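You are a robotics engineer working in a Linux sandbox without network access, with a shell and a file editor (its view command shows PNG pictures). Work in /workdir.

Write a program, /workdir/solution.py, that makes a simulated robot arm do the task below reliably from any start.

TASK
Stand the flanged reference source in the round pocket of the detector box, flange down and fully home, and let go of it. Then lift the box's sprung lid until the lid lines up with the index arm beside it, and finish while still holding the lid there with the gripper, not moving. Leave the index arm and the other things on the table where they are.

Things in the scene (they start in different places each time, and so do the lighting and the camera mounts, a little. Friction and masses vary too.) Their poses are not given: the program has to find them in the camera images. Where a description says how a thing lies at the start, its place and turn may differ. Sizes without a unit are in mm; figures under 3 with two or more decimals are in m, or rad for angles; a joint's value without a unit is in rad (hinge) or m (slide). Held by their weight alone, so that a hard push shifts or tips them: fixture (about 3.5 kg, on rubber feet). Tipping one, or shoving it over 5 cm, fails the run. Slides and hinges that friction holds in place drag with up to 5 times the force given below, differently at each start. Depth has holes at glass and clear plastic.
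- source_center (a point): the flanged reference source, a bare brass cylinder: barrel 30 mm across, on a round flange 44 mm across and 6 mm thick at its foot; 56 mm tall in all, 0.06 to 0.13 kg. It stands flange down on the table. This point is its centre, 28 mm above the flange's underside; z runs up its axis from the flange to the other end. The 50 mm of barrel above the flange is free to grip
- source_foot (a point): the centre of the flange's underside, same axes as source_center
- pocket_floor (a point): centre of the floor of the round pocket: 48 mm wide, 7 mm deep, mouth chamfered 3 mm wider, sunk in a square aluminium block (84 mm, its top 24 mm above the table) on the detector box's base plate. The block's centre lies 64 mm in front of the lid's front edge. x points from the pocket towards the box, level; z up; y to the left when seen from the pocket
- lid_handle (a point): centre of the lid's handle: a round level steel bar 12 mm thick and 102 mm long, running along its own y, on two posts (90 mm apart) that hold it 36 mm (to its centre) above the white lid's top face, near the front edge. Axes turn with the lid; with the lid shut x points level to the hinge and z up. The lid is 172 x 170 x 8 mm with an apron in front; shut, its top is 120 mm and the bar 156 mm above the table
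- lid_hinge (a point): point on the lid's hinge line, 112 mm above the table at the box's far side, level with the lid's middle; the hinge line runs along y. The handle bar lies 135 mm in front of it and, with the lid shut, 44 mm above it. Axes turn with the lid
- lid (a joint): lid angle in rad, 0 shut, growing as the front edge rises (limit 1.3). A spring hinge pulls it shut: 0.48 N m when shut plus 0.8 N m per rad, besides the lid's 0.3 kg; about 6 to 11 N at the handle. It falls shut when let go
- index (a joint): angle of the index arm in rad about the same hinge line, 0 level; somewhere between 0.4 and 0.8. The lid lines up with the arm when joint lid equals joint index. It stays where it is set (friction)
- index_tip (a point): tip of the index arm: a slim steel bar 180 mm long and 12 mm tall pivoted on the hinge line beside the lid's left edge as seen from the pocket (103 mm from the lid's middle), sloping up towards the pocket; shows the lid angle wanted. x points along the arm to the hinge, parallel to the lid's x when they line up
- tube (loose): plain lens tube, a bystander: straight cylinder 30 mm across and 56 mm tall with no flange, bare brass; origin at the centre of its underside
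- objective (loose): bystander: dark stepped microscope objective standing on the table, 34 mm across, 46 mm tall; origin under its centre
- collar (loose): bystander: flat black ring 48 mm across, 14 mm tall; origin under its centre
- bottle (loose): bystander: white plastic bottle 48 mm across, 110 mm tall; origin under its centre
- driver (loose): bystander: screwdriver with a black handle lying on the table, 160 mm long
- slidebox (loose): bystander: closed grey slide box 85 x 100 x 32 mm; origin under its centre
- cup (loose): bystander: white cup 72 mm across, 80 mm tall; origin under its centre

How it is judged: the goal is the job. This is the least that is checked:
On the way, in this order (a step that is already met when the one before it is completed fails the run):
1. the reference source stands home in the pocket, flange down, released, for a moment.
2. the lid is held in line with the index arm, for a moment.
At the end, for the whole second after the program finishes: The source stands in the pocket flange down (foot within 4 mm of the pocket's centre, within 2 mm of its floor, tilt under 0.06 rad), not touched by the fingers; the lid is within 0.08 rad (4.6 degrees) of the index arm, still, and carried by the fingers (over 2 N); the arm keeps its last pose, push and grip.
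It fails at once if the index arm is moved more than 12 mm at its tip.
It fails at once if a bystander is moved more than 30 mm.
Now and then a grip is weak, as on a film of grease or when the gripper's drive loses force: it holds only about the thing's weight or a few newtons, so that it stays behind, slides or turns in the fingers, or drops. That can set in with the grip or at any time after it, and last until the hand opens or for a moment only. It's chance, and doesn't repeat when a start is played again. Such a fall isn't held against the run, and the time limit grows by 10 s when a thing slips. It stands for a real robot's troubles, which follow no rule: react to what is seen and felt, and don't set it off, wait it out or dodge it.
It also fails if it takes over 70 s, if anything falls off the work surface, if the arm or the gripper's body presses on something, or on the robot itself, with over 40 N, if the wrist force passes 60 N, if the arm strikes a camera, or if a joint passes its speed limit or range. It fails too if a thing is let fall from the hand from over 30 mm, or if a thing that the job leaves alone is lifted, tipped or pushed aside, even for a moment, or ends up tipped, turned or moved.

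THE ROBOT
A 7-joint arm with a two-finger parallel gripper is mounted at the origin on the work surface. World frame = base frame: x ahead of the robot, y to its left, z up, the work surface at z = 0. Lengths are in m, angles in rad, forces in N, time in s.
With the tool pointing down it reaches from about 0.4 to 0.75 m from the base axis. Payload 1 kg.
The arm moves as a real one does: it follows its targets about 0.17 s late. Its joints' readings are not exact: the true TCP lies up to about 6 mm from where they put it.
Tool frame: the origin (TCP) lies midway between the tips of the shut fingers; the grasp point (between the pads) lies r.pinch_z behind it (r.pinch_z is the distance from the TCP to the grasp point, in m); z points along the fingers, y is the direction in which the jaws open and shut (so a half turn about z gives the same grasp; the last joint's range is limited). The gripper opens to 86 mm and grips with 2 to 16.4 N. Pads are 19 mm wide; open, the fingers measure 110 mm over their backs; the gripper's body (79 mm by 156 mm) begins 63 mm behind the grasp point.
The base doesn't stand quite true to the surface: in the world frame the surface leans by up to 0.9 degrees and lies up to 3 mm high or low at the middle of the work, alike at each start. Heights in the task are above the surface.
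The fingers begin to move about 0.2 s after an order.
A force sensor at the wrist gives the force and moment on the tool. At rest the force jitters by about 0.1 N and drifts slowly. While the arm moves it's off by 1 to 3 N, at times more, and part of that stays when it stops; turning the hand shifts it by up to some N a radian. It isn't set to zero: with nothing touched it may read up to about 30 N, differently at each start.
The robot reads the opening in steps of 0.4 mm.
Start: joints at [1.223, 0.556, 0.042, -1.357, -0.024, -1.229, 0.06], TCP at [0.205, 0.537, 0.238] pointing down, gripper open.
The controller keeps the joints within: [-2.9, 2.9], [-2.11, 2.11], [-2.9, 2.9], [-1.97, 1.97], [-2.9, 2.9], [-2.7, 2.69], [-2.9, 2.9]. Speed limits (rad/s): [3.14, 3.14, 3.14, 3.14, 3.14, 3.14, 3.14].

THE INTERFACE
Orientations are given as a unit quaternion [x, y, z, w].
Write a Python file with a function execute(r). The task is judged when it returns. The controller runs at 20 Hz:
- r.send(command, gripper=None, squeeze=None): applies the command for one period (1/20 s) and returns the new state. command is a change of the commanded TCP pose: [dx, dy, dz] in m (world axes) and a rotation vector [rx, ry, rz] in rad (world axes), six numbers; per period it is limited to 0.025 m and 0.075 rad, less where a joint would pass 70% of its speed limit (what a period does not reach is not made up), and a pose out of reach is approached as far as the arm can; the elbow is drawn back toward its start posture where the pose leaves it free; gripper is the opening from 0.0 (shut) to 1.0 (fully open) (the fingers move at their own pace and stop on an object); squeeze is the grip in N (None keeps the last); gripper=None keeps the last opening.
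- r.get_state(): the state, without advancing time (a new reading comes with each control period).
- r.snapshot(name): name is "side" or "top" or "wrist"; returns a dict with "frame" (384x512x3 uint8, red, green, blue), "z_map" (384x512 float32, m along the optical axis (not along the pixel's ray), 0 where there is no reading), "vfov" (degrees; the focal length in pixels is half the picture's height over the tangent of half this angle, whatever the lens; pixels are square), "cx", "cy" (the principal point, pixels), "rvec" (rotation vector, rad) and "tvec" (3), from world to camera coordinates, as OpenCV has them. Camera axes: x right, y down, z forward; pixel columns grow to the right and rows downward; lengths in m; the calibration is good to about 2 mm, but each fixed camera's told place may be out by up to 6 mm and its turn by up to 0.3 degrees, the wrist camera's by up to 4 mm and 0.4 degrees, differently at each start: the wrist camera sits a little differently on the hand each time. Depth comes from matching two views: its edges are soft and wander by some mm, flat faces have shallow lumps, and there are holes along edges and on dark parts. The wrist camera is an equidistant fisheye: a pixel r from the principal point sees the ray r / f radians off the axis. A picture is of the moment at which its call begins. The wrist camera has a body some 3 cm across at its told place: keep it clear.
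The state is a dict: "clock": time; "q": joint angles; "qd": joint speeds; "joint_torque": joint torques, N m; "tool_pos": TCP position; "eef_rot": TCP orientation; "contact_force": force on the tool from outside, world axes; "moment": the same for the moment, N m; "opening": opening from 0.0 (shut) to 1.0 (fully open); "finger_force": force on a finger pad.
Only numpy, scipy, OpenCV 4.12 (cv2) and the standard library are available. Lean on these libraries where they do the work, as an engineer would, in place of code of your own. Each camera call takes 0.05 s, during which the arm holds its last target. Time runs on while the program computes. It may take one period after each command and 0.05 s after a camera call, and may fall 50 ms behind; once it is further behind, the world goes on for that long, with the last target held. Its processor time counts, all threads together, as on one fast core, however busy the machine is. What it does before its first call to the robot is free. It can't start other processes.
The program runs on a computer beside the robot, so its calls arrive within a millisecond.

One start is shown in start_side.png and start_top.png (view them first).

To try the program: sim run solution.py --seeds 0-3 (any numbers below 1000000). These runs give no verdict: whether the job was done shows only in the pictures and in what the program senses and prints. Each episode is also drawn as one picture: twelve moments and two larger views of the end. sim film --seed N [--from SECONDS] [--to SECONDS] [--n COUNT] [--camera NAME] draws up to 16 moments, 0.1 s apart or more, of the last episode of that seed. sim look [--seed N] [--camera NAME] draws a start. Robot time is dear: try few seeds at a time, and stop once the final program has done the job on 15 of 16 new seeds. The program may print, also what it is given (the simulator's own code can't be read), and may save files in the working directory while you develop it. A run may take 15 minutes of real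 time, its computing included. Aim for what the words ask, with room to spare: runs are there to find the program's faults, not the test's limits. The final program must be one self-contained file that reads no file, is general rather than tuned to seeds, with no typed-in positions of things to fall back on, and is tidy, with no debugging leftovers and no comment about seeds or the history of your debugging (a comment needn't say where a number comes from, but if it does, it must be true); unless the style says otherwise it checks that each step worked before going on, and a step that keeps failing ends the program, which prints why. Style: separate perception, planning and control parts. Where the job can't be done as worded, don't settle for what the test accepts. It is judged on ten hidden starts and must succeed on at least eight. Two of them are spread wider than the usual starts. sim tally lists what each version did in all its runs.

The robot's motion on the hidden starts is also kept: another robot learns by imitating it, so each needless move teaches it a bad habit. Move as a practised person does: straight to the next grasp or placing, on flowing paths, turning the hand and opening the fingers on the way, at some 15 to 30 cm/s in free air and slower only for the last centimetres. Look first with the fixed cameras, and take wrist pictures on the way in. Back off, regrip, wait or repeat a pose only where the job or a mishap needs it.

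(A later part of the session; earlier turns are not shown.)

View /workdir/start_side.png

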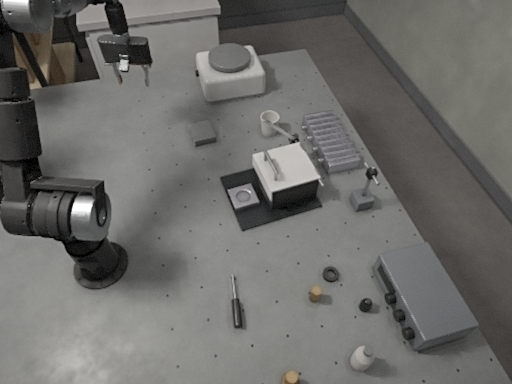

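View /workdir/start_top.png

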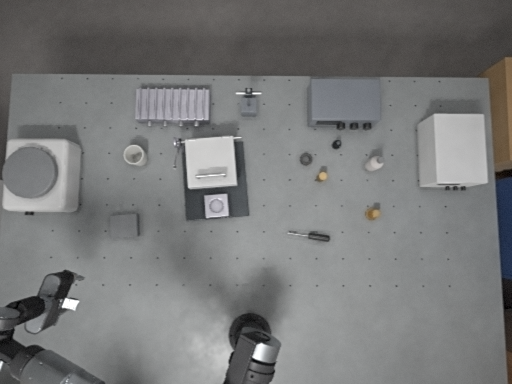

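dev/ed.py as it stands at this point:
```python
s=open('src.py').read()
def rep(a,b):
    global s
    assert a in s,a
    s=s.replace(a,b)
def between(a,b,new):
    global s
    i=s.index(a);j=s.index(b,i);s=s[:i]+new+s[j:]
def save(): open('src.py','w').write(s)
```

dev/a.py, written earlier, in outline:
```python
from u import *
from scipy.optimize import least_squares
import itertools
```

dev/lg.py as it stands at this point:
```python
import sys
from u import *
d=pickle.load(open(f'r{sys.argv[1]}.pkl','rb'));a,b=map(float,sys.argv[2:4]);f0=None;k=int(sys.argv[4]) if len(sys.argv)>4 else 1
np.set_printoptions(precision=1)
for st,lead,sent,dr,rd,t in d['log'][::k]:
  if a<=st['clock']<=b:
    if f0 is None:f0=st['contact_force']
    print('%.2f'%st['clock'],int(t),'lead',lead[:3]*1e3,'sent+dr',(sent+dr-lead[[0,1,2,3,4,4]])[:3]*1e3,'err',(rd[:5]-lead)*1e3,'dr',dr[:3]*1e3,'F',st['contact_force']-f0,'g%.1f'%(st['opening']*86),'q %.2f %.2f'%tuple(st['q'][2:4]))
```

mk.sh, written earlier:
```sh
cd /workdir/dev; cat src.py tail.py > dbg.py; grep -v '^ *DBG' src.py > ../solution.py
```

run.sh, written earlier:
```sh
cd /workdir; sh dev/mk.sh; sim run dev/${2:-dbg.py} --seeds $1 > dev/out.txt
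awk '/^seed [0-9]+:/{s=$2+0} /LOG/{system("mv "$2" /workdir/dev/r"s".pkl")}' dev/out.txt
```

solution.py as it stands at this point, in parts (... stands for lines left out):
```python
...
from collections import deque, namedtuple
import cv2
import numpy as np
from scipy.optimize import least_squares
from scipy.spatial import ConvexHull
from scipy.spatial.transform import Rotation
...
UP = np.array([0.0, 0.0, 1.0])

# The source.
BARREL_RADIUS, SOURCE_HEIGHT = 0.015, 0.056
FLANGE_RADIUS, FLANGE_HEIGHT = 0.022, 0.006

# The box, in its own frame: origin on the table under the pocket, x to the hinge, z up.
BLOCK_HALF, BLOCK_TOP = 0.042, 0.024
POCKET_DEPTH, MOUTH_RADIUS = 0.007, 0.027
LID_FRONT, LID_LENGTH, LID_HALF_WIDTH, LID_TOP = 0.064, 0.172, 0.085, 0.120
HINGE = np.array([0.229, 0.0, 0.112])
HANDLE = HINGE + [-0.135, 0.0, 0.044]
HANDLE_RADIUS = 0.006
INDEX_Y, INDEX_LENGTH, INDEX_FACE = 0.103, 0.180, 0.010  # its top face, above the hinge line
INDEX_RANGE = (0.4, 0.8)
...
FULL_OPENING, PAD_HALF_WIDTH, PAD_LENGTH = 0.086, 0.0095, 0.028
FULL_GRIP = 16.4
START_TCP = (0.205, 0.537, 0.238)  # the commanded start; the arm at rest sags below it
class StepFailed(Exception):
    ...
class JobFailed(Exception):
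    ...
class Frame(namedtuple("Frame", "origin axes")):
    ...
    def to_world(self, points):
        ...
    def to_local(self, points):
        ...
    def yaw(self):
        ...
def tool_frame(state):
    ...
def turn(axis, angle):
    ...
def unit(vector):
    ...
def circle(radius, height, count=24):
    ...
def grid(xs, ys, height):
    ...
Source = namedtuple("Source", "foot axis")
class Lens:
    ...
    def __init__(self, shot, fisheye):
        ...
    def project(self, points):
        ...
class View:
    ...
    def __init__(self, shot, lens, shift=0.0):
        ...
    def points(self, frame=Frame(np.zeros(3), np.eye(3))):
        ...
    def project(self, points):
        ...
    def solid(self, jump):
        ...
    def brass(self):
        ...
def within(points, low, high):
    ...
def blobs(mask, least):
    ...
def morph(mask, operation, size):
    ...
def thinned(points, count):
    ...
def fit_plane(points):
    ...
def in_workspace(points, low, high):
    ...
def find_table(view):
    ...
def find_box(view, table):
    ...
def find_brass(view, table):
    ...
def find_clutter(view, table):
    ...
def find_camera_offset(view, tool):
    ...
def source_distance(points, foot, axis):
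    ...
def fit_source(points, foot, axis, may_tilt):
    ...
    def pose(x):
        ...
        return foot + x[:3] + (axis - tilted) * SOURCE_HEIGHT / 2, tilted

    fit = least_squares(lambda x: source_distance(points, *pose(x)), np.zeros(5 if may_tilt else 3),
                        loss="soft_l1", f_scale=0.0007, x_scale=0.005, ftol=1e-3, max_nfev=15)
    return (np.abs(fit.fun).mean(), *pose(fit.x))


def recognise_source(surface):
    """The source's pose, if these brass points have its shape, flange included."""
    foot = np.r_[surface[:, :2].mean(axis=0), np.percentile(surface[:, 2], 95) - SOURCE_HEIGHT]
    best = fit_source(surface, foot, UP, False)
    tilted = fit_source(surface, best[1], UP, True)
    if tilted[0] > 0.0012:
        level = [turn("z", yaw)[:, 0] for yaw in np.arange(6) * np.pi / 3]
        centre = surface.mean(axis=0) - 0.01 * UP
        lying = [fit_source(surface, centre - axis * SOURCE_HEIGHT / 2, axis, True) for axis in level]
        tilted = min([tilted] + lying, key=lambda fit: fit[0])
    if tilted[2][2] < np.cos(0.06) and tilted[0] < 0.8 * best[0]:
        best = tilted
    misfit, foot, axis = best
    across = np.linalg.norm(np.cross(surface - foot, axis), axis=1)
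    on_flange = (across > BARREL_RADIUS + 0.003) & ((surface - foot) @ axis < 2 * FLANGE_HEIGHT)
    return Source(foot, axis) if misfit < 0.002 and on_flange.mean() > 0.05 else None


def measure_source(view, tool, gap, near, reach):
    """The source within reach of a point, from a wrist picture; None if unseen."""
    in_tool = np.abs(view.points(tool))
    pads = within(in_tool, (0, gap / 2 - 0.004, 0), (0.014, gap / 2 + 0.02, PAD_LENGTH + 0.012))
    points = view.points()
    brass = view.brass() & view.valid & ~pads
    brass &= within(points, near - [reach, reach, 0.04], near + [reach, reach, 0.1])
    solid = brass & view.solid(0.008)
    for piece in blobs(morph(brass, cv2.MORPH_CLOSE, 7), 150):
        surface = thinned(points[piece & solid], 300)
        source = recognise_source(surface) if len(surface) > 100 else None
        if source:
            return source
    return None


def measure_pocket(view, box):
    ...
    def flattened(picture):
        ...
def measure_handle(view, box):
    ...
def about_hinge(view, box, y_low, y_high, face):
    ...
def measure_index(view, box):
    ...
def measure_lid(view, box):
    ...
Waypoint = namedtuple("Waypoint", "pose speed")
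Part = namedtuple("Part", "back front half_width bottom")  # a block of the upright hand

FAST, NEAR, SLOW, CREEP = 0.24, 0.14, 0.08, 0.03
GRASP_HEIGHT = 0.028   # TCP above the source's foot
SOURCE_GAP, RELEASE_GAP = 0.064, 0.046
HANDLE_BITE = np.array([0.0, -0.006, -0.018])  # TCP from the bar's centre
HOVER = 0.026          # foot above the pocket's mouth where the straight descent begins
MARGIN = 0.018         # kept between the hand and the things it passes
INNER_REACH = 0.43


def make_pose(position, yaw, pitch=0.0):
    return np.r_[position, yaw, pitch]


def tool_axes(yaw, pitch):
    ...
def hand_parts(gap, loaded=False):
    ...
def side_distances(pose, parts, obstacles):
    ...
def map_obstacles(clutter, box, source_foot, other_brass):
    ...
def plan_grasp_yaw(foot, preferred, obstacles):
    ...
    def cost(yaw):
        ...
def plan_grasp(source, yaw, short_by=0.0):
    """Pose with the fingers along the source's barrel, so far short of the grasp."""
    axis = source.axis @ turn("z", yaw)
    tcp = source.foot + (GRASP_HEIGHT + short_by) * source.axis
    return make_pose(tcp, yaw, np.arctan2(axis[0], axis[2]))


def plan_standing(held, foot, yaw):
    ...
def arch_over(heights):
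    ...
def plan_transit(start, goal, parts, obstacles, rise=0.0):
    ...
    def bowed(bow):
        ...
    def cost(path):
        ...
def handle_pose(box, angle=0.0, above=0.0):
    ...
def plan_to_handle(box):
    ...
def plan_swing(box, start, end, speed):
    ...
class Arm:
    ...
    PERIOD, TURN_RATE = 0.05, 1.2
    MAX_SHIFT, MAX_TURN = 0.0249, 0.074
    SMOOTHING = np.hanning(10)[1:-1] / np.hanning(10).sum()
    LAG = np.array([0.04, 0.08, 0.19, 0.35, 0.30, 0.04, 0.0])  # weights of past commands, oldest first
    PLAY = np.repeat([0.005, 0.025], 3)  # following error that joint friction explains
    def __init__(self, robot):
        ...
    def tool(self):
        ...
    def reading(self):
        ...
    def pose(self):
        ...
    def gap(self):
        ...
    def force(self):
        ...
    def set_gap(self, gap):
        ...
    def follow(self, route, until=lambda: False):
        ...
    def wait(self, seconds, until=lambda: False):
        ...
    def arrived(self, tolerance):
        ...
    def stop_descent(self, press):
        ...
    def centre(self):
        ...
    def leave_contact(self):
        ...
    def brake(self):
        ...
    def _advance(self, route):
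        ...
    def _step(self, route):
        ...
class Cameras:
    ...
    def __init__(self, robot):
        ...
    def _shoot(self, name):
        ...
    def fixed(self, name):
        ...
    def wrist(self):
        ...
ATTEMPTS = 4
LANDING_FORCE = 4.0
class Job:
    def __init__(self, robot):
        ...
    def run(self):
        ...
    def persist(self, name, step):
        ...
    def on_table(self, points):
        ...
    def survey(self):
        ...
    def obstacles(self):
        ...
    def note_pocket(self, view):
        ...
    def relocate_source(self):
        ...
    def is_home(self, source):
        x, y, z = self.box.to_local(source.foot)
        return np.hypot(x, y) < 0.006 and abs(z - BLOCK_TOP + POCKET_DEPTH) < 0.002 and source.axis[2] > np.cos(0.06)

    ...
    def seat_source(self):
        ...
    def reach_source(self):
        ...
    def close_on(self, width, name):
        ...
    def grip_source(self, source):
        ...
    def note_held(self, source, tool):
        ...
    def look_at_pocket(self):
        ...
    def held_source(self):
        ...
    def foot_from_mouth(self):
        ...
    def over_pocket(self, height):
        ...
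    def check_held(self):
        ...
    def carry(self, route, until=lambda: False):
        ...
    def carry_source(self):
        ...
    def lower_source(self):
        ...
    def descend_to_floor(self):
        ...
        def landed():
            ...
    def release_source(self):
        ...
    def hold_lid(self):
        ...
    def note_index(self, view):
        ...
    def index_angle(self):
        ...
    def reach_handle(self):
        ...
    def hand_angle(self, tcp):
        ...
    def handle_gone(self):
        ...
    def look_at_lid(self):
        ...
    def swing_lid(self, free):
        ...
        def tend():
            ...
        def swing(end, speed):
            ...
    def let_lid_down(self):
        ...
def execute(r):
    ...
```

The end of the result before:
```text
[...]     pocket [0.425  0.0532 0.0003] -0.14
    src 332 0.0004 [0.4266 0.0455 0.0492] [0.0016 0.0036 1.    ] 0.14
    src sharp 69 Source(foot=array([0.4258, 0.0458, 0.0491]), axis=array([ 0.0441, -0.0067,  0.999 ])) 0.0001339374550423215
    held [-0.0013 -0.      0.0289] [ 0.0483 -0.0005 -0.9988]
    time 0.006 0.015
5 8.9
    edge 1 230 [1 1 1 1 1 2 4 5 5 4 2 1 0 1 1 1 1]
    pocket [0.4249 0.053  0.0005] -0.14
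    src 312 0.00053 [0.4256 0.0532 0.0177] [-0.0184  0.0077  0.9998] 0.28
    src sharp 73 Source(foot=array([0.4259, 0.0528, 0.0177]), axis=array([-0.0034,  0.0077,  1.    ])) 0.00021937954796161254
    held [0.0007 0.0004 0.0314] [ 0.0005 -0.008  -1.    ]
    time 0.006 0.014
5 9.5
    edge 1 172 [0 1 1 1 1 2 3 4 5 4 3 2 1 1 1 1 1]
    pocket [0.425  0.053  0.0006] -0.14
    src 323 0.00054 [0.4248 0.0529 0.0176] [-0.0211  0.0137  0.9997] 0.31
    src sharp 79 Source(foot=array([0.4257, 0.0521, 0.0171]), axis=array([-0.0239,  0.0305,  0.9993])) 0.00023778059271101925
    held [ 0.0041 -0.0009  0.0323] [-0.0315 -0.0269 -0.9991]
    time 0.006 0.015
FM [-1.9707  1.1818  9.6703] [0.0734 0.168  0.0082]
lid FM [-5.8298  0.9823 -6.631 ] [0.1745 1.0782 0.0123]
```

```bash
cd /workdir/dev; python3 - <<'E'
from ed import *
between("def outline_distance","def recognise_source",'''def fit_source(surface, source, may_tilt):
    """Fit the source's shape to points, from a guess; returns its pose and the mean misfit."""
    sideways = np.linalg.svd(source.axis[None])[2][1:]

    def pose(x):
        axis = unit(source.axis + 30 * x[3:] @ sideways) if may_tilt else source.axis
        return Source(source.foot + x[:3] + (source.axis - axis) * SOURCE_HEIGHT / 2, axis)

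    fit = least_squares(lambda x: source_distance(surface, *pose(x)), np.zeros(5 if may_tilt else 3),
                        loss="soft_l1", f_scale=0.0007, x_scale=0.005, ftol=1e-3, max_nfev=15)
    return pose(fit.x), np.abs(fit.fun).mean()


''')
rep("    misfits = partial(source_distance, surface)\n","");rep("fit_source(misfits,","fit_source(surface,");rep("from functools import partial\n","")
between("def sharpen_source","def measure_source","")
rep("sharpen_source(view, source, piece, surface, fingers) if source.axis[2] > 0.9 else source","source")
rep("side * BLOCK_HALF))","side * (BLOCK_HALF - BLOCK_BEVEL)))")
rep("BLOCK_HALF, BLOCK_TOP = 0.042, 0.024","BLOCK_HALF, BLOCK_TOP, BLOCK_BEVEL = 0.042, 0.024, 0.0005")
rep('''    axis = source.axis @ turn("z", yaw)
    tcp = source.foot + (GRASP_HEIGHT + short_by) * source.axis
    return make_pose(tcp, yaw, np.arctan2(axis[0], axis[2]))''','''    axis = UP if source.axis[2] > np.cos(UPRIGHT) else source.axis
    tcp = source.foot + GRASP_HEIGHT * source.axis + short_by * axis
    return make_pose(tcp, yaw, np.arctan2(axis @ turn("z", yaw)[:, 0], axis[2]))''')
rep("np.cos(0.06)","np.cos(UPRIGHT)")
rep("INNER_REACH = 0.43\n","INNER_REACH = 0.43     # nearest that free moves come to the base axis\nUPRIGHT = 0.1          # a source that seems to lean less than this stands flat\n")
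save()
E
sh mk.sh; cat dbg.py > wall.py; cat >> wall.py <<'E'
def _probe(self):
    arm=self.arm
    base=self.over_pocket(-0.0052);arm.follow([Waypoint(base,.02)]);arm.wait(.9)
    for d in ([1,0,0],[-1,0,0],[0,1,0],[0,-1,0]):
        w=self.box.axes@d;f0=arm.force
        arm.follow([Waypoint(base+np.r_[w*.012,0,0],.006)],lambda:(arm.force-f0)@w<-2.5)
        a=self.foot_from_mouth();F=self.box.axes.T@(arm.force-f0)
        v,t,g=self.cameras.wrist();s=measure_source(v,t,g,t.to_world(self.held.foot),.045)
        DBG('WALL',d,a*1e3,self.box.to_local(s.foot)*1e3,F.round(1))
        arm.follow([Waypoint(base,.03)]);arm.wait(.8)
    raise JobFailed('probe')
Job.release_source=_probe
E
sh run.sh 3-4 wall.py; grep -v ' src \| index \|LOG\| edge' out.txt
```

```text
seed 3: ran (20.15 s)
  peaks (forces smoothed over 0.04 s; joint_speed as a share of its limit): {'wrist_N': 12.97, 'joint_speed': 0.19}
  printed:
    0.1 survey [0.4572 0.0411 0.0034] 0.01511475430544775 [array([ 0.475 , -0.1639,  0.0047]), array([ 0.4812, -0.3683,  0.006 ])] [-0.0002 -0.0013  0.    ]
    2.7 pocket [0.4578 0.0358 0.0059] 0.043
    4.75 closed 0.029957236380640635 16.36772185564041 [ 0.0001  0.0002  0.0009 -0.0001  0.0018]
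    4.75 held [0.0003 0.0007 0.0289] [-0.012  -0.017  -0.9998]
    4.75 carry [ 0.4761 -0.1681  0.0758  0.0151  0.    ] [ 0.4661 -0.0571  0.0807  0.0305  0.0065] [0.4576 0.0368 0.0848 0.0435 0.012 ]
    5.7 pocket [0.4572 0.0347 0.0057] 0.043
    5.7 held [-0.0001  0.0004  0.029 ] [-0.0115 -0.0111 -0.9999]
    6.0 pocket [0.4579 0.0355 0.0058] 0.043
    6.0 held [-0.0001  0.0006  0.029 ] [-0.0117 -0.022  -0.9997]
    6.4 pocket [0.4578 0.0358 0.0059] 0.043
    6.4 held [-0.0001  0.0005  0.0289] [-0.0068 -0.0159 -0.9999]
    7.4 landed 10.3 [ 0.0006  0.0017 -0.0006] [-0.0002  0.      0.    ] [0.    0.    0.001 0.    0.    0.   ]
    8.05 pocket [0.4579 0.0356 0.0058] 0.043
    8.05 held [ 0.0019 -0.0002  0.0286] [-0.0599  0.0077 -0.9982]
    8.05 home? [0.0031 0.0014 0.0229]
    8.65 pocket [0.4579 0.0355 0.0058] 0.043
    8.65 held [ 0.001  -0.0006  0.0287] [-0.0382  0.01   -0.9992]
    9.85 landed 6.2 [-0.0009  0.0008 -0.007 ] [-0.0004  0.0004  0.    ] [0.    0.    0.001 0.    0.    0.   ]
    9.9 pocket [0.4579 0.0355 0.0058] 0.043
    9.9 held [ 0.0022 -0.      0.0287] [-0.0658  0.0029 -0.9978]
    9.9 home? [0.0002 0.0003 0.0169]
    12.1 WALL [1, 0, 0] [ 2.7354  0.3745 -3.1635] [ 1.3007  0.6217 20.8044] [-2.8 -0.3  0.3]
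    13.95 WALL [-1, 0, 0] [-1.3268  0.371  -3.2121] [-3.2455  0.6476 20.8195] [ 2.6 -0.1  0.2]
    15.95 WALL [0, 1, 0] [-0.3466  2.0631 -3.7668] [-1.5566  2.9679 20.2653] [-0.5 -2.6 -0.4]
    17.85 WALL [0, -1, 0] [-0.0514 -2.0586 -3.6921] [-1.4611 -2.3079 20.3413] [-0.1  2.7 -0.4]
    Stopped: probe.
seed 4: ran (17.75 s)
  peaks (forces smoothed over 0.04 s; joint_speed as a share of its limit): {'wrist_N': 16.43, 'joint_speed': 0.19}
  printed:
    0.1 survey [ 0.465   0.1915 -0.0016] -0.1911730973222631 [array([ 0.4158, -0.0962, -0.0002]), array([ 0.4793, -0.3797,  0.0021])] [-0.0006 -0.0011  0.    ]
    1.95 pocket [ 0.4698  0.1937 -0.0003] -0.256
    4.4 closed 0.029957236380640635 16.376741230487823 [ 0.0004  0.0001  0.0007 -0.0004 -0.0007]
    4.4 held [-0.      0.0007  0.0287] [-0.0123 -0.0191 -0.9997]
    4.4 carry [ 0.4213 -0.1024  0.0699 -0.1912  0.    ] [ 0.4477  0.0585  0.0745 -0.2264  0.0067] [ 0.47    0.1946  0.0784 -0.2562  0.0123]
    5.75 pocket [ 0.4693  0.1919 -0.0006] -0.256
    5.75 held [-0.0002 -0.      0.0289] [-0.0138 -0.0038 -0.9999]
    6.05 pocket [ 0.47    0.1926 -0.0004] -0.256
    6.05 held [-0.0008  0.0002  0.0287] [-0.0031 -0.0039 -1.    ]
    6.4 pocket [ 0.4701  0.1929 -0.0005] -0.256
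    6.4 held [-0.0006  0.0001  0.0287] [-0.011  -0.0041 -0.9999]
    7.55 landed 7.5 [-0.0007 -0.0008 -0.0071] [-0.0022 -0.0005  0.    ] [ 0.0016  0.     -0.0002  0.      0.      0.    ]
    7.6 pocket [ 0.47    0.1928 -0.0005] -0.256
    7.6 held [-0.0001  0.0002  0.0287] [-0.0182 -0.0023 -0.9998]
    7.6 home? [-0.0002 -0.0008  0.0169]
    9.35 WALL [1, 0, 0] [ 1.2646 -0.2422 -7.0819] [ 1.5184 -0.2226 16.8716] [-2.7 -0.1  3.5]
    11.7 WALL [-1, 0, 0] [-2.9629 -0.6913 -7.1372] [-2.8021 -0.5565 16.8853] [ 3.  -0.3 -3.3]
    13.8 WALL [0, 1, 0] [-0.8713  1.6489 -4.971 ] [ 0.5056  1.9954 19.0172] [-0.6 -2.8 -0.1]
    15.5 WALL [0, -1, 0] [-0.0054 -0.8364 -4.6676] [ 1.3649 -0.6803 19.3683] [0.2 2.9 0.8]
    Stopped: probe.
seed 3 drawn, picture: /workdir/pics/film_17_3.png
seed 4 drawn, picture: /workdir/pics/film_17_4.png
2 run
```

```bash
cd /workdir/dev; python3 lg.py 3 6.2 7.6 | cut -c1-170; python3 lg.py 5 7.2 8.3| cut -c1-170;  python3 lg.py 4 6.4 7.7 | cut -c1-170; sed -n '/def lower_source/,/def release_source/p' src.py
```

```text
6.20 0 lead [458.   36.4  80.7] sent+dr [ 0.5 -8.   3.4] err [  4.2 -27.8   5.4   2.6  -3.5] dr [-0. -0. -1.] F [0. 0. 0.] g30.0 q -0.24 -1.82
6.25 0 lead [458.   36.4  78.7] sent+dr [ 0.2 -4.   5. ] err [  4.  -19.6   7.6   5.2  -4.1] dr [-0. -0. -1.] F [0.3 2.2 0.1] g30.0 q -0.24 -1.82
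6.30 0 lead [458.   36.3  76.7] sent+dr [ 0.1 -1.6  6.1] err [  3.6 -13.1   9.7   6.1  -4.3] dr [-0. -0. -1.] F [0.5 1.7 0.1] g30.0 q -0.24 -1.82
6.35 0 lead [458.   36.3  76.7] sent+dr [ 0.  -0.4  4.7] err [ 2.8 -8.5  9.6  5.5 -3.7] dr [-0. -0. -1.] F [ 0.6  2.2 -0.8] g30.0 q -0.24 -1.82
6.45 1 lead [457.9  36.5  73.7] sent+dr [ 0.  -0.2  4.6] err [ 1.5 -2.9 12.3  3.7  1.8] dr [-0. -0. -1.] F [ 0.5  1.  -0.1] g30.0 q -0.24 -1.82
6.50 1 lead [457.9  36.5  72.2] sent+dr [ 0.  -0.1  4.7] err [ 1.8 -1.6 13.6  2.6 -0.6] dr [-0. -0. -1.] F [ 0.5  1.2 -0. ] g30.0 q -0.24 -1.82
6.55 1 lead [458.   36.5  70.7] sent+dr [ 0.  -0.1  4.9] err [ 2.2 -1.1 14.5  1.4 -2.8] dr [-0. -0. -1.] F [0.4 1.  0.3] g30.0 q -0.24 -1.82
6.60 1 lead [458.   36.5  69.2] sent+dr [ 0.  -0.1  5.1] err [ 2.1 -0.9 14.3  0.2 -3.1] dr [-0. -0. -1.] F [1.  1.1 0.9] g30.0 q -0.24 -1.82
6.65 1 lead [458.   36.5  67.7] sent+dr [-0.  -0.   5.2] err [ 1.4 -0.9 13.7 -0.9 -1.6] dr [-0. -0. -1.] F [ 0.8  1.7 -0.4] g30.0 q -0.24 -1.83
6.70 1 lead [458.   36.5  66.2] sent+dr [-0.   0.   5.2] err [ 0.7 -1.2 13.2 -2.3 -0.5] dr [-0. -0. -1.] F [ 0.3  1.3 -0.2] g30.0 q -0.24 -1.83
6.75 1 lead [458.   36.5  64.7] sent+dr [-0.   0.   5.2] err [ 0.7 -1.5 12.9 -3.6 -0.9] dr [-0. -0. -1.] F [1.  1.3 0.1] g30.0 q -0.24 -1.83
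6.80 1 lead [458.   36.5  63.2] sent+dr [-0.   0.   5.2] err [ 0.6 -1.6 12.7 -4.7 -1.1] dr [-0. -0. -1.] F [ 0.7  0.8 -0.4] g30.0 q -0.24 -1.83
6.85 1 lead [458.   36.5  61.7] sent+dr [-0.1  0.2  5.2] err [ 0.4 -1.6 12.6 -5.6 -1.1] dr [-0. -0. -1.] F [ 0.3  1.  -0.5] g30.0 q -0.24 -1.83
6.90 1 lead [458.   36.4  60.2] sent+dr [-0.1  0.4  5.2] err [ 0.3 -1.8 12.5 -5.5 -1.1] dr [-0. -0. -1.] F [ 0.7  1.  -0.6] g30.0 q -0.24 -1.83
6.95 1 lead [458.   36.4  58.7] sent+dr [-0.2  0.6  5.2] err [ 0.2 -2.  12.4 -5.3 -1.2] dr [-0. -0. -1.] F [ 0.4  0.8 -0.4] g30.0 q -0.24 -1.84
7.00 1 lead [458.   36.4  57.2] sent+dr [-0.2  0.9  5.2] err [ 0.1 -1.6 12.2 -4.4 -0.9] dr [-0. -0. -1.] F [ 0.9  0.5 -0. ] g30.0 q -0.24 -1.84
7.05 1 lead [458.   36.4  55.7] sent+dr [-0.2  1.1  5.2] err [ 0.  -0.4 12.  -2.8 -0.7] dr [-0. -0. -1.] F [ 1.   0.9 -0. ] g30.0 q -0.24 -1.84
7.10 1 lead [458.1  36.4  54.2] sent+dr [-0.2  1.1  5.2] err [-0.1  0.6 11.8 -1.4 -0.4] dr [-0. -0. -1.] F [ 0.9  1.1 -0.3] g30.0 q -0.24 -1.84
7.15 1 lead [458.1  36.4  52.7] sent+dr [-0.2  1.   5.2] err [-0.1  1.  11.7 -0.6 -0.4] dr [-0. -0. -1.] F [ 1.2  0.9 -0.8] g30.0 q -0.24 -1.84
7.20 1 lead [458.1  36.4  51.2] sent+dr [-0.2  0.9  5.2] err [-0.1  1.3 11.7  0.1 -0.3] dr [-0. -0. -1.] F [ 0.7  0.7 -0.2] g30.0 q -0.24 -1.84
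7.25 1 lead [458.1  36.4  49.7] sent+dr [-0.2  0.8  5.2] err [-0.1  1.9 11.6  1.2 -0.2] dr [-0. -0. -1.] F [ 0.9  0.8 -0.3] g30.0 q -0.23 -1.84
7.30 1 lead [458.1  36.4  48.2] sent+dr [-0.2  0.5  5.2] err [-0.2  2.4 11.5  1.9 -0.1] dr [-0. -0. -1.] F [ 0.6  1.  -0.5] g30.0 q -0.23 -1.84
7.35 1 lead [458.1  36.4  47.8] sent+dr [-0.1  0.2  4.2] err [-0.3  2.2 10.6  2.5  0.7] dr [-0. -0. -1.] F [-0.8  1.2  6.3] g30.0 q -0.23 -1.84
7.40 1 lead [458.1  36.4  47.8] sent+dr [-0.1  0.2  2.9] err [ 0.4  1.8 10.4  1.9 -1.1] dr [-0. -0. -1.] F [-1.   1.6  9.5] g30.0 q -0.23 -1.84
7.45 1 lead [458.1  36.4  57.7] sent+dr [-0.2  0.   0. ] err [ 1.   1.  -0.1  1.7 -2.3] dr [-0. -0. -1.] F [-1.3  1.1 12.8] g30.0 q -0.23 -1.84
7.50 1 lead [458.1  36.4  57.7] sent+dr [-0.3 -0.1  0. ] err [ 0.9  0.6 -0.4  0.8 -1.7] dr [-0. -0. -1.] F [-1.5  1.9 12.3] g30.0 q -0.23 -1.84
7.55 1 lead [458.1  36.4  57.7] sent+dr [-0.4 -0.2  0. ] err [ 1.1  0.7 -0.2  1.6 -2.6] dr [-0. -0. -1.] F [-1.   0.6 10.3] g30.0 q -0.23 -1.84
7.60 1 lead [458.1  36.4  57.7] sent+dr [-0.5 -0.3  0. ] err [ 1.   0.7 -0.3  1.1 -2.1] dr [-0. -0. -1.] F [-0.9  1.1 10.7] g30.0 q -0.23 -1.84
7.20 0 lead [424.7  54.4  70. ] sent+dr [ 0.3 -3.5  5.1] err [  3.3 -19.6   7.9   6.   -1.3] dr [-0.  -0.   0.6] F [0. 0. 0.] g30.0 q -0.23 -1.93
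7.25 0 lead [424.7  54.4  68. ] sent+dr [ 0.1 -1.3  6.1] err [  2.2 -13.6   9.9   5.9  -0.7] dr [-0.  -0.   0.6] F [ 0.2 -1.6  0.5] g30.0 q -0.23 -1.93
7.30 0 lead [424.7  54.4  68. ] sent+dr [-0.  -0.3  4.8] err [ 2.3 -8.7 10.1  4.9 -3.1] dr [-0.  -0.   0.6] F [ 0.1 -1.2 -0.1] g30.0 q -0.23 -1.93
7.40 1 lead [425.   53.   66.1] sent+dr [-0.3  1.2  3.7] err [ 2.3 -1.4 11.7  3.1 -4. ] dr [-0.  -0.   0.6] F [ 0.7 -1.9  0.3] g30.0 q -0.24 -1.93
7.45 1 lead [425.   53.   64.6] sent+dr [-0.2  1.   3.9] err [ 2.2 -0.2 11.8  2.  -3.9] dr [-0.  -0.   0.6] F [ 0.2 -1.6 -0.1] g30.0 q -0.24 -1.93
7.50 1 lead [425.   53.   63.1] sent+dr [-0.2  0.7  4.3] err [ 2.2  0.3 11.4  1.  -3.8] dr [-0.  -0.   0.6] F [ 1.4 -1.3  0. ] g30.0 q -0.24 -1.93
7.55 1 lead [425.   53.   61.6] sent+dr [-0.1  0.4  4.8] err [ 1.7  0.6 10.7 -0.6 -2.4] dr [-0.  -0.   0.6] F [ 0.  -1.3 -0. ] g30.0 q -0.24 -1.94
7.60 1 lead [425.   53.   60.1] sent+dr [-0.1  0.2  5.1] err [ 0.9  0.6 10.2 -3.  -0.6] dr [-0.  -0.   0.6] F [ 0.3 -1.4 -0.6] g30.0 q -0.24 -1.94
7.65 1 lead [425.   53.   58.6] sent+dr [-0.2 -0.   5.2] err [ 0.6  0.4 10.  -2.9 -0.2] dr [-0.  -0.   0.6] F [ 0.5 -1.3 -0.4] g30.0 q -0.24 -1.94
7.70 1 lead [425.1  53.   57.1] sent+dr [-0.2 -0.1  5.2] err [ 0.5  0.2 10.  -2.7 -0.4] dr [-0.  -0.   0.6] F [ 0.5 -1.8 -0.3] g30.0 q -0.24 -1.94
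7.75 1 lead [425.1  53.   55.6] sent+dr [-0.3 -0.1  5.2] err [ 0.4  0.1 10.1 -2.4 -0.5] dr [-0.  -0.   0.6] F [ 0.5 -1.2 -0.3] g30.0 q -0.24 -1.94
7.80 1 lead [425.1  53.   54.1] sent+dr [-0.3 -0.1  5.2] err [ 0.2  0.  10.  -2.1 -0.3] dr [-0.  -0.   0.6] F [ 0.4 -1.2  0.1] g30.0 q -0.24 -1.94
7.85 1 lead [425.1  53.   52.6] sent+dr [-0.4 -0.1  5.2] err [ 0.1  0.  10.  -1.8 -0.2] dr [-0.  -0.   0.6] F [ 0.5 -1.8 -0.6] g30.0 q -0.25 -1.94
7.90 1 lead [425.1  53.   51.1] sent+dr [-0.4 -0.1  5.2] err [ 0.   0.   9.9 -1.5 -0.1] dr [-0.  -0.   0.6] F [ 0.9 -1.1 -0.2] g30.0 q -0.25 -1.94
7.95 1 lead [425.1  53.   49.6] sent+dr [-0.4 -0.1  5.2] err [-0.1  0.1  9.9 -1.2 -0.1] dr [-0.  -0.   0.6] F [ 0.6 -1.2 -0.4] g30.0 q -0.25 -1.94
8.00 1 lead [425.2  53.   48.1] sent+dr [-0.4 -0.1  5.2] err [-0.2  0.1  9.9 -1.  -0. ] dr [-0.  -0.   0.6] F [ 0.9 -1.1 -0.5] g30.0 q -0.25 -1.94
8.05 1 lead [425.2  52.9  46.6] sent+dr [-0.4 -0.1  5.2] err [-0.2  0.1  9.8 -0.9  0. ] dr [-0.  -0.   0.6] F [ 1.1 -1.1 -0.3] g30.0 q -0.25 -1.94
8.10 1 lead [425.2  52.9  45.1] sent+dr [-0.3 -0.2  5.2] err [-0.2  0.1  9.8 -0.8  0. ] dr [-0.  -0.   0.6] F [ 0.5 -1.1 -0.1] g30.0 q -0.25 -1.94
8.15 1 lead [425.2  52.9  43.6] sent+dr [-0.3 -0.2  5.2] err [-0.2  0.1  9.8 -0.6 -0. ] dr [-0.  -0.   0.6] F [ 0.5 -1.5 -0.1] g30.0 q -0.25 -1.94
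8.20 1 lead [425.2  52.9  42.1] sent+dr [-0.3 -0.2  5.2] err [-0.2  0.2  9.8 -0.4 -0. ] dr [-0.  -0.   0.6] F [ 0.3 -1.2 -0.3] g30.0 q -0.25 -1.94
8.25 1 lead [425.2  52.9  41.8] sent+dr [-0.3 -0.2  4.1] err [-0.2  0.3  8.7 -0.1  0. ] dr [-0.  -0.   0.6] F [ 0.6 -0.8 -0.1] g30.0 q -0.25 -1.95
8.30 1 lead [425.2  52.9  41.8] sent+dr [-0.2 -0.2  2.8] err [-0.5  0.4  7.4  0.2  1.4] dr [-0.  -0.   0.6] F [-1.5  0.1  9.6] g30.0 q -0.25 -1.95
6.45 1 lead [470.6 193.   67.3] sent+dr [-0.1 -0.2  6. ] err [  0.7  -7.3  13.5  -1.4 -10. ] dr [-1.6 -0.   0.2] F [0. 0. 0.] g30.0 q -0.36 -1.65
6.50 1 lead [470.6 193.   65.8] sent+dr [-0.1 -0.2  5.7] err [ 0.7 -4.8 13.7 -1.4 -9.2] dr [-1.6 -0.   0.2] F [-0.1  0.5  0.4] g30.0 q -0.35 -1.65
6.55 1 lead [470.7 193.   64.3] sent+dr [-0.1 -0.1  5.5] err [ 0.3 -3.2 13.2 -1.4 -7. ] dr [-1.6 -0.   0.2] F [ 0.3 -0.1  0.6] g30.0 q -0.35 -1.65
6.60 1 lead [470.7 193.   62.8] sent+dr [-0.1 -0.1  5.3] err [ 0.2 -1.8 12.4  0.1 -6.1] dr [-1.6 -0.   0.2] F [-0.1 -0.4  0.3] g30.0 q -0.34 -1.65
6.65 1 lead [470.7 193.   61.3] sent+dr [-0.1 -0.   5.3] err [ 0.2  0.4 11.8  2.2 -5. ] dr [-1.6 -0.   0.2] F [-0.2 -0.2  0.4] g30.0 q -0.34 -1.65
6.70 1 lead [470.7 193.   59.8] sent+dr [-0.   0.   5.2] err [ 0.6  1.8 11.4  3.5 -4.3] dr [-1.6 -0.   0.2] F [0.2 0.  0. ] g30.0 q -0.33 -1.65
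6.75 1 lead [470.7 193.   58.3] sent+dr [-0.   0.   5.2] err [ 1.1  1.8 11.2  3.2 -3.6] dr [-1.6 -0.   0.2] F [-0.4  0.   0.3] g30.0 q -0.32 -1.65
6.80 1 lead [470.7 193.   56.8] sent+dr [-0.2 -0.2  5.2] err [ 2.2  1.4 11.3  2.2 -4. ] dr [-1.6 -0.   0.2] F [-0.3  0.1  0. ] g30.0 q -0.32 -1.65
6.85 1 lead [470.7 193.   55.3] sent+dr [-0.4 -0.4  5.2] err [ 3.4  1.4 11.5  1.6 -4.9] dr [-1.6 -0.   0.2] F [ 0.  -0.1  0.3] g30.0 q -0.31 -1.65
6.90 1 lead [470.7 193.   53.8] sent+dr [-0.9 -0.5  5.2] err [ 4.3  1.7 11.7  1.4 -5.8] dr [-1.6 -0.   0.2] F [1.  0.2 0.6] g30.0 q -0.31 -1.65
6.95 1 lead [470.8 193.   52.3] sent+dr [-1.4 -0.7  5.2] err [ 3.7  1.5 11.5  1.2 -4.6] dr [-1.6 -0.   0.2] F [0.5 0.3 1. ] g30.0 q -0.30 -1.65
7.00 1 lead [470.8 193.   50.8] sent+dr [-1.8 -0.9  5.2] err [ 2.7  0.8 11.1  0.5 -2.7] dr [-1.6 -0.   0.2] F [ 0.3 -0.4  0.3] g30.0 q -0.29 -1.66
7.05 1 lead [470.8 192.9  49.3] sent+dr [-2.1 -1.   5.2] err [ 1.9  0.2 10.8 -0.  -1.8] dr [-1.6 -0.   0.2] F [-0.1 -0.1  0.6] g30.0 q -0.29 -1.66
7.10 1 lead [470.8 192.9  47.8] sent+dr [-2.4 -1.   5.2] err [ 1.3 -0.2 10.7 -0.4 -1.5] dr [-1.6 -0.   0.2] F [-0.2 -0.4  0.4] g30.0 q -0.28 -1.67
7.15 1 lead [470.8 192.9  46.3] sent+dr [-2.5 -1.   5.2] err [ 0.8 -0.5 10.6 -0.5 -1.2] dr [-1.6 -0.   0.2] F [ 0.2 -0.6  0.4] g30.0 q -0.28 -1.67
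7.20 1 lead [470.8 192.9  44.8] sent+dr [-2.6 -0.9  5.2] err [ 0.4 -0.6 10.6 -0.6 -1. ] dr [-1.6 -0.   0.2] F [-0.  -0.3  0.3] g30.0 q -0.27 -1.67
7.25 1 lead [470.8 192.9  43.3] sent+dr [-2.6 -0.9  5.2] err [-0.  -0.7 10.5 -0.7 -0.7] dr [-1.6 -0.   0.2] F [ 0.  -0.1  0.3] g30.0 q -0.27 -1.68
7.30 1 lead [470.8 192.9  41.8] sent+dr [-2.6 -0.8  5.2] err [-0.3 -0.7 10.4 -0.6 -0.6] dr [-1.6 -0.   0.2] F [ 0.7 -0.2  0.7] g30.0 q -0.27 -1.68
7.35 1 lead [470.8 192.9  41.2] sent+dr [-2.6 -0.7  4.4] err [-0.4 -0.7  9.5 -0.6 -0.5] dr [-1.6 -0.   0.2] F [ 0.3 -0.2  0.5] g30.0 q -0.26 -1.68
7.40 1 lead [470.8 192.9  41.2] sent+dr [-2.6 -0.7  3. ] err [-0.5 -0.7  7.9 -0.6 -0.3] dr [-1.6 -0.   0.2] F [ 0.  -0.1  0.4] g30.0 q -0.26 -1.68
7.45 1 lead [470.8 192.9  41.2] sent+dr [-2.5 -0.7  1.8] err [-0.6 -0.6  6.4 -0.6 -0.3] dr [-1.6 -0.   0.2] F [-0.3 -0.1  0.3] g30.0 q -0.25 -1.69
7.50 1 lead [470.8 192.9  41.2] sent+dr [-2.4 -0.6  0.9] err [-0.7 -0.6  5.  -0.7 -0.1] dr [-1.6 -0.   0.2] F [-0.4 -0.2  0.3] g30.0 q -0.25 -1.69
7.55 1 lead [470.8 192.9  41.2] sent+dr [-2.4 -0.5  0.4] err [-0.9 -0.6  3.9 -0.4  0.9] dr [-1.6 -0.   0.2] F [-2.   0.1  7.7] g30.0 q -0.25 -1.69
7.65 1 lead [470.6 193.   46.6] sent+dr [-2.  -0.5 -1.8] err [ 0.9 -0.6 -1.5 -0.4 -8.3] dr [-1.6 -0.   0.2] F [-1.7  0.3  9.9] g30.0 q -0.24 -1.69
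7.70 1 lead [470.6 193.   47. ] sent+dr [-2.  -0.5 -2. ] err [ 1.  -0.6 -2.  -0.4 -9.2] dr [-1.6 -0.   0.2] F [-2.1 -0.  12.3] g30.0 q -0.24 -1.69
    def lower_source(self):
        """Lower the source into the pocket, and see that it is on the floor."""
        for _ in range(3):
            self.carry([Waypoint(self.over_pocket(HOVER - 0.008), SLOW / 2)])
            self.look_at_pocket()
            self.descend_to_floor()
            self.look_at_pocket()
            if self.is_home(self.held_source()):
                return
            self.carry([Waypoint(self.over_pocket(HOVER), SLOW)])
        raise StepFailed("the flange does not go down into the pocket")

    def descend_to_floor(self):
        """Go down without a pause, since joints that have stopped stick and make the hand
        veer. A flange that meets the chamfer is pressed lightly while it is centred."""
        arm = self.arm
        free = arm.force[2]
        bottom = self.over_pocket(-POCKET_DEPTH - 0.004)

        def landed():
            self.check_held()
            if self.foot_from_mouth()[2] < HOVER - 0.008:
                arm.centre()
            return arm.force[2] - free > LANDING_FORCE

        arm.touching = True
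        route = [Waypoint(self.over_pocket(HOVER - 0.011), CREEP), Waypoint(bottom, CREEP)]
        for _ in range(3):
            if not arm.follow(route, landed):
                arm.wait(0.7, landed)
            DBG('landed',round(arm.force[2]-free,1),self.foot_from_mouth(),arm.trim,arm.lost)
            arm.stop_descent(press=0.0005)
            if self.foot_from_mouth()[2] < 0.002 - POCKET_DEPTH or not arm.wait(0.6, lambda: not landed()):
                return
            route = route[-1:]

    def release_source(self):
```

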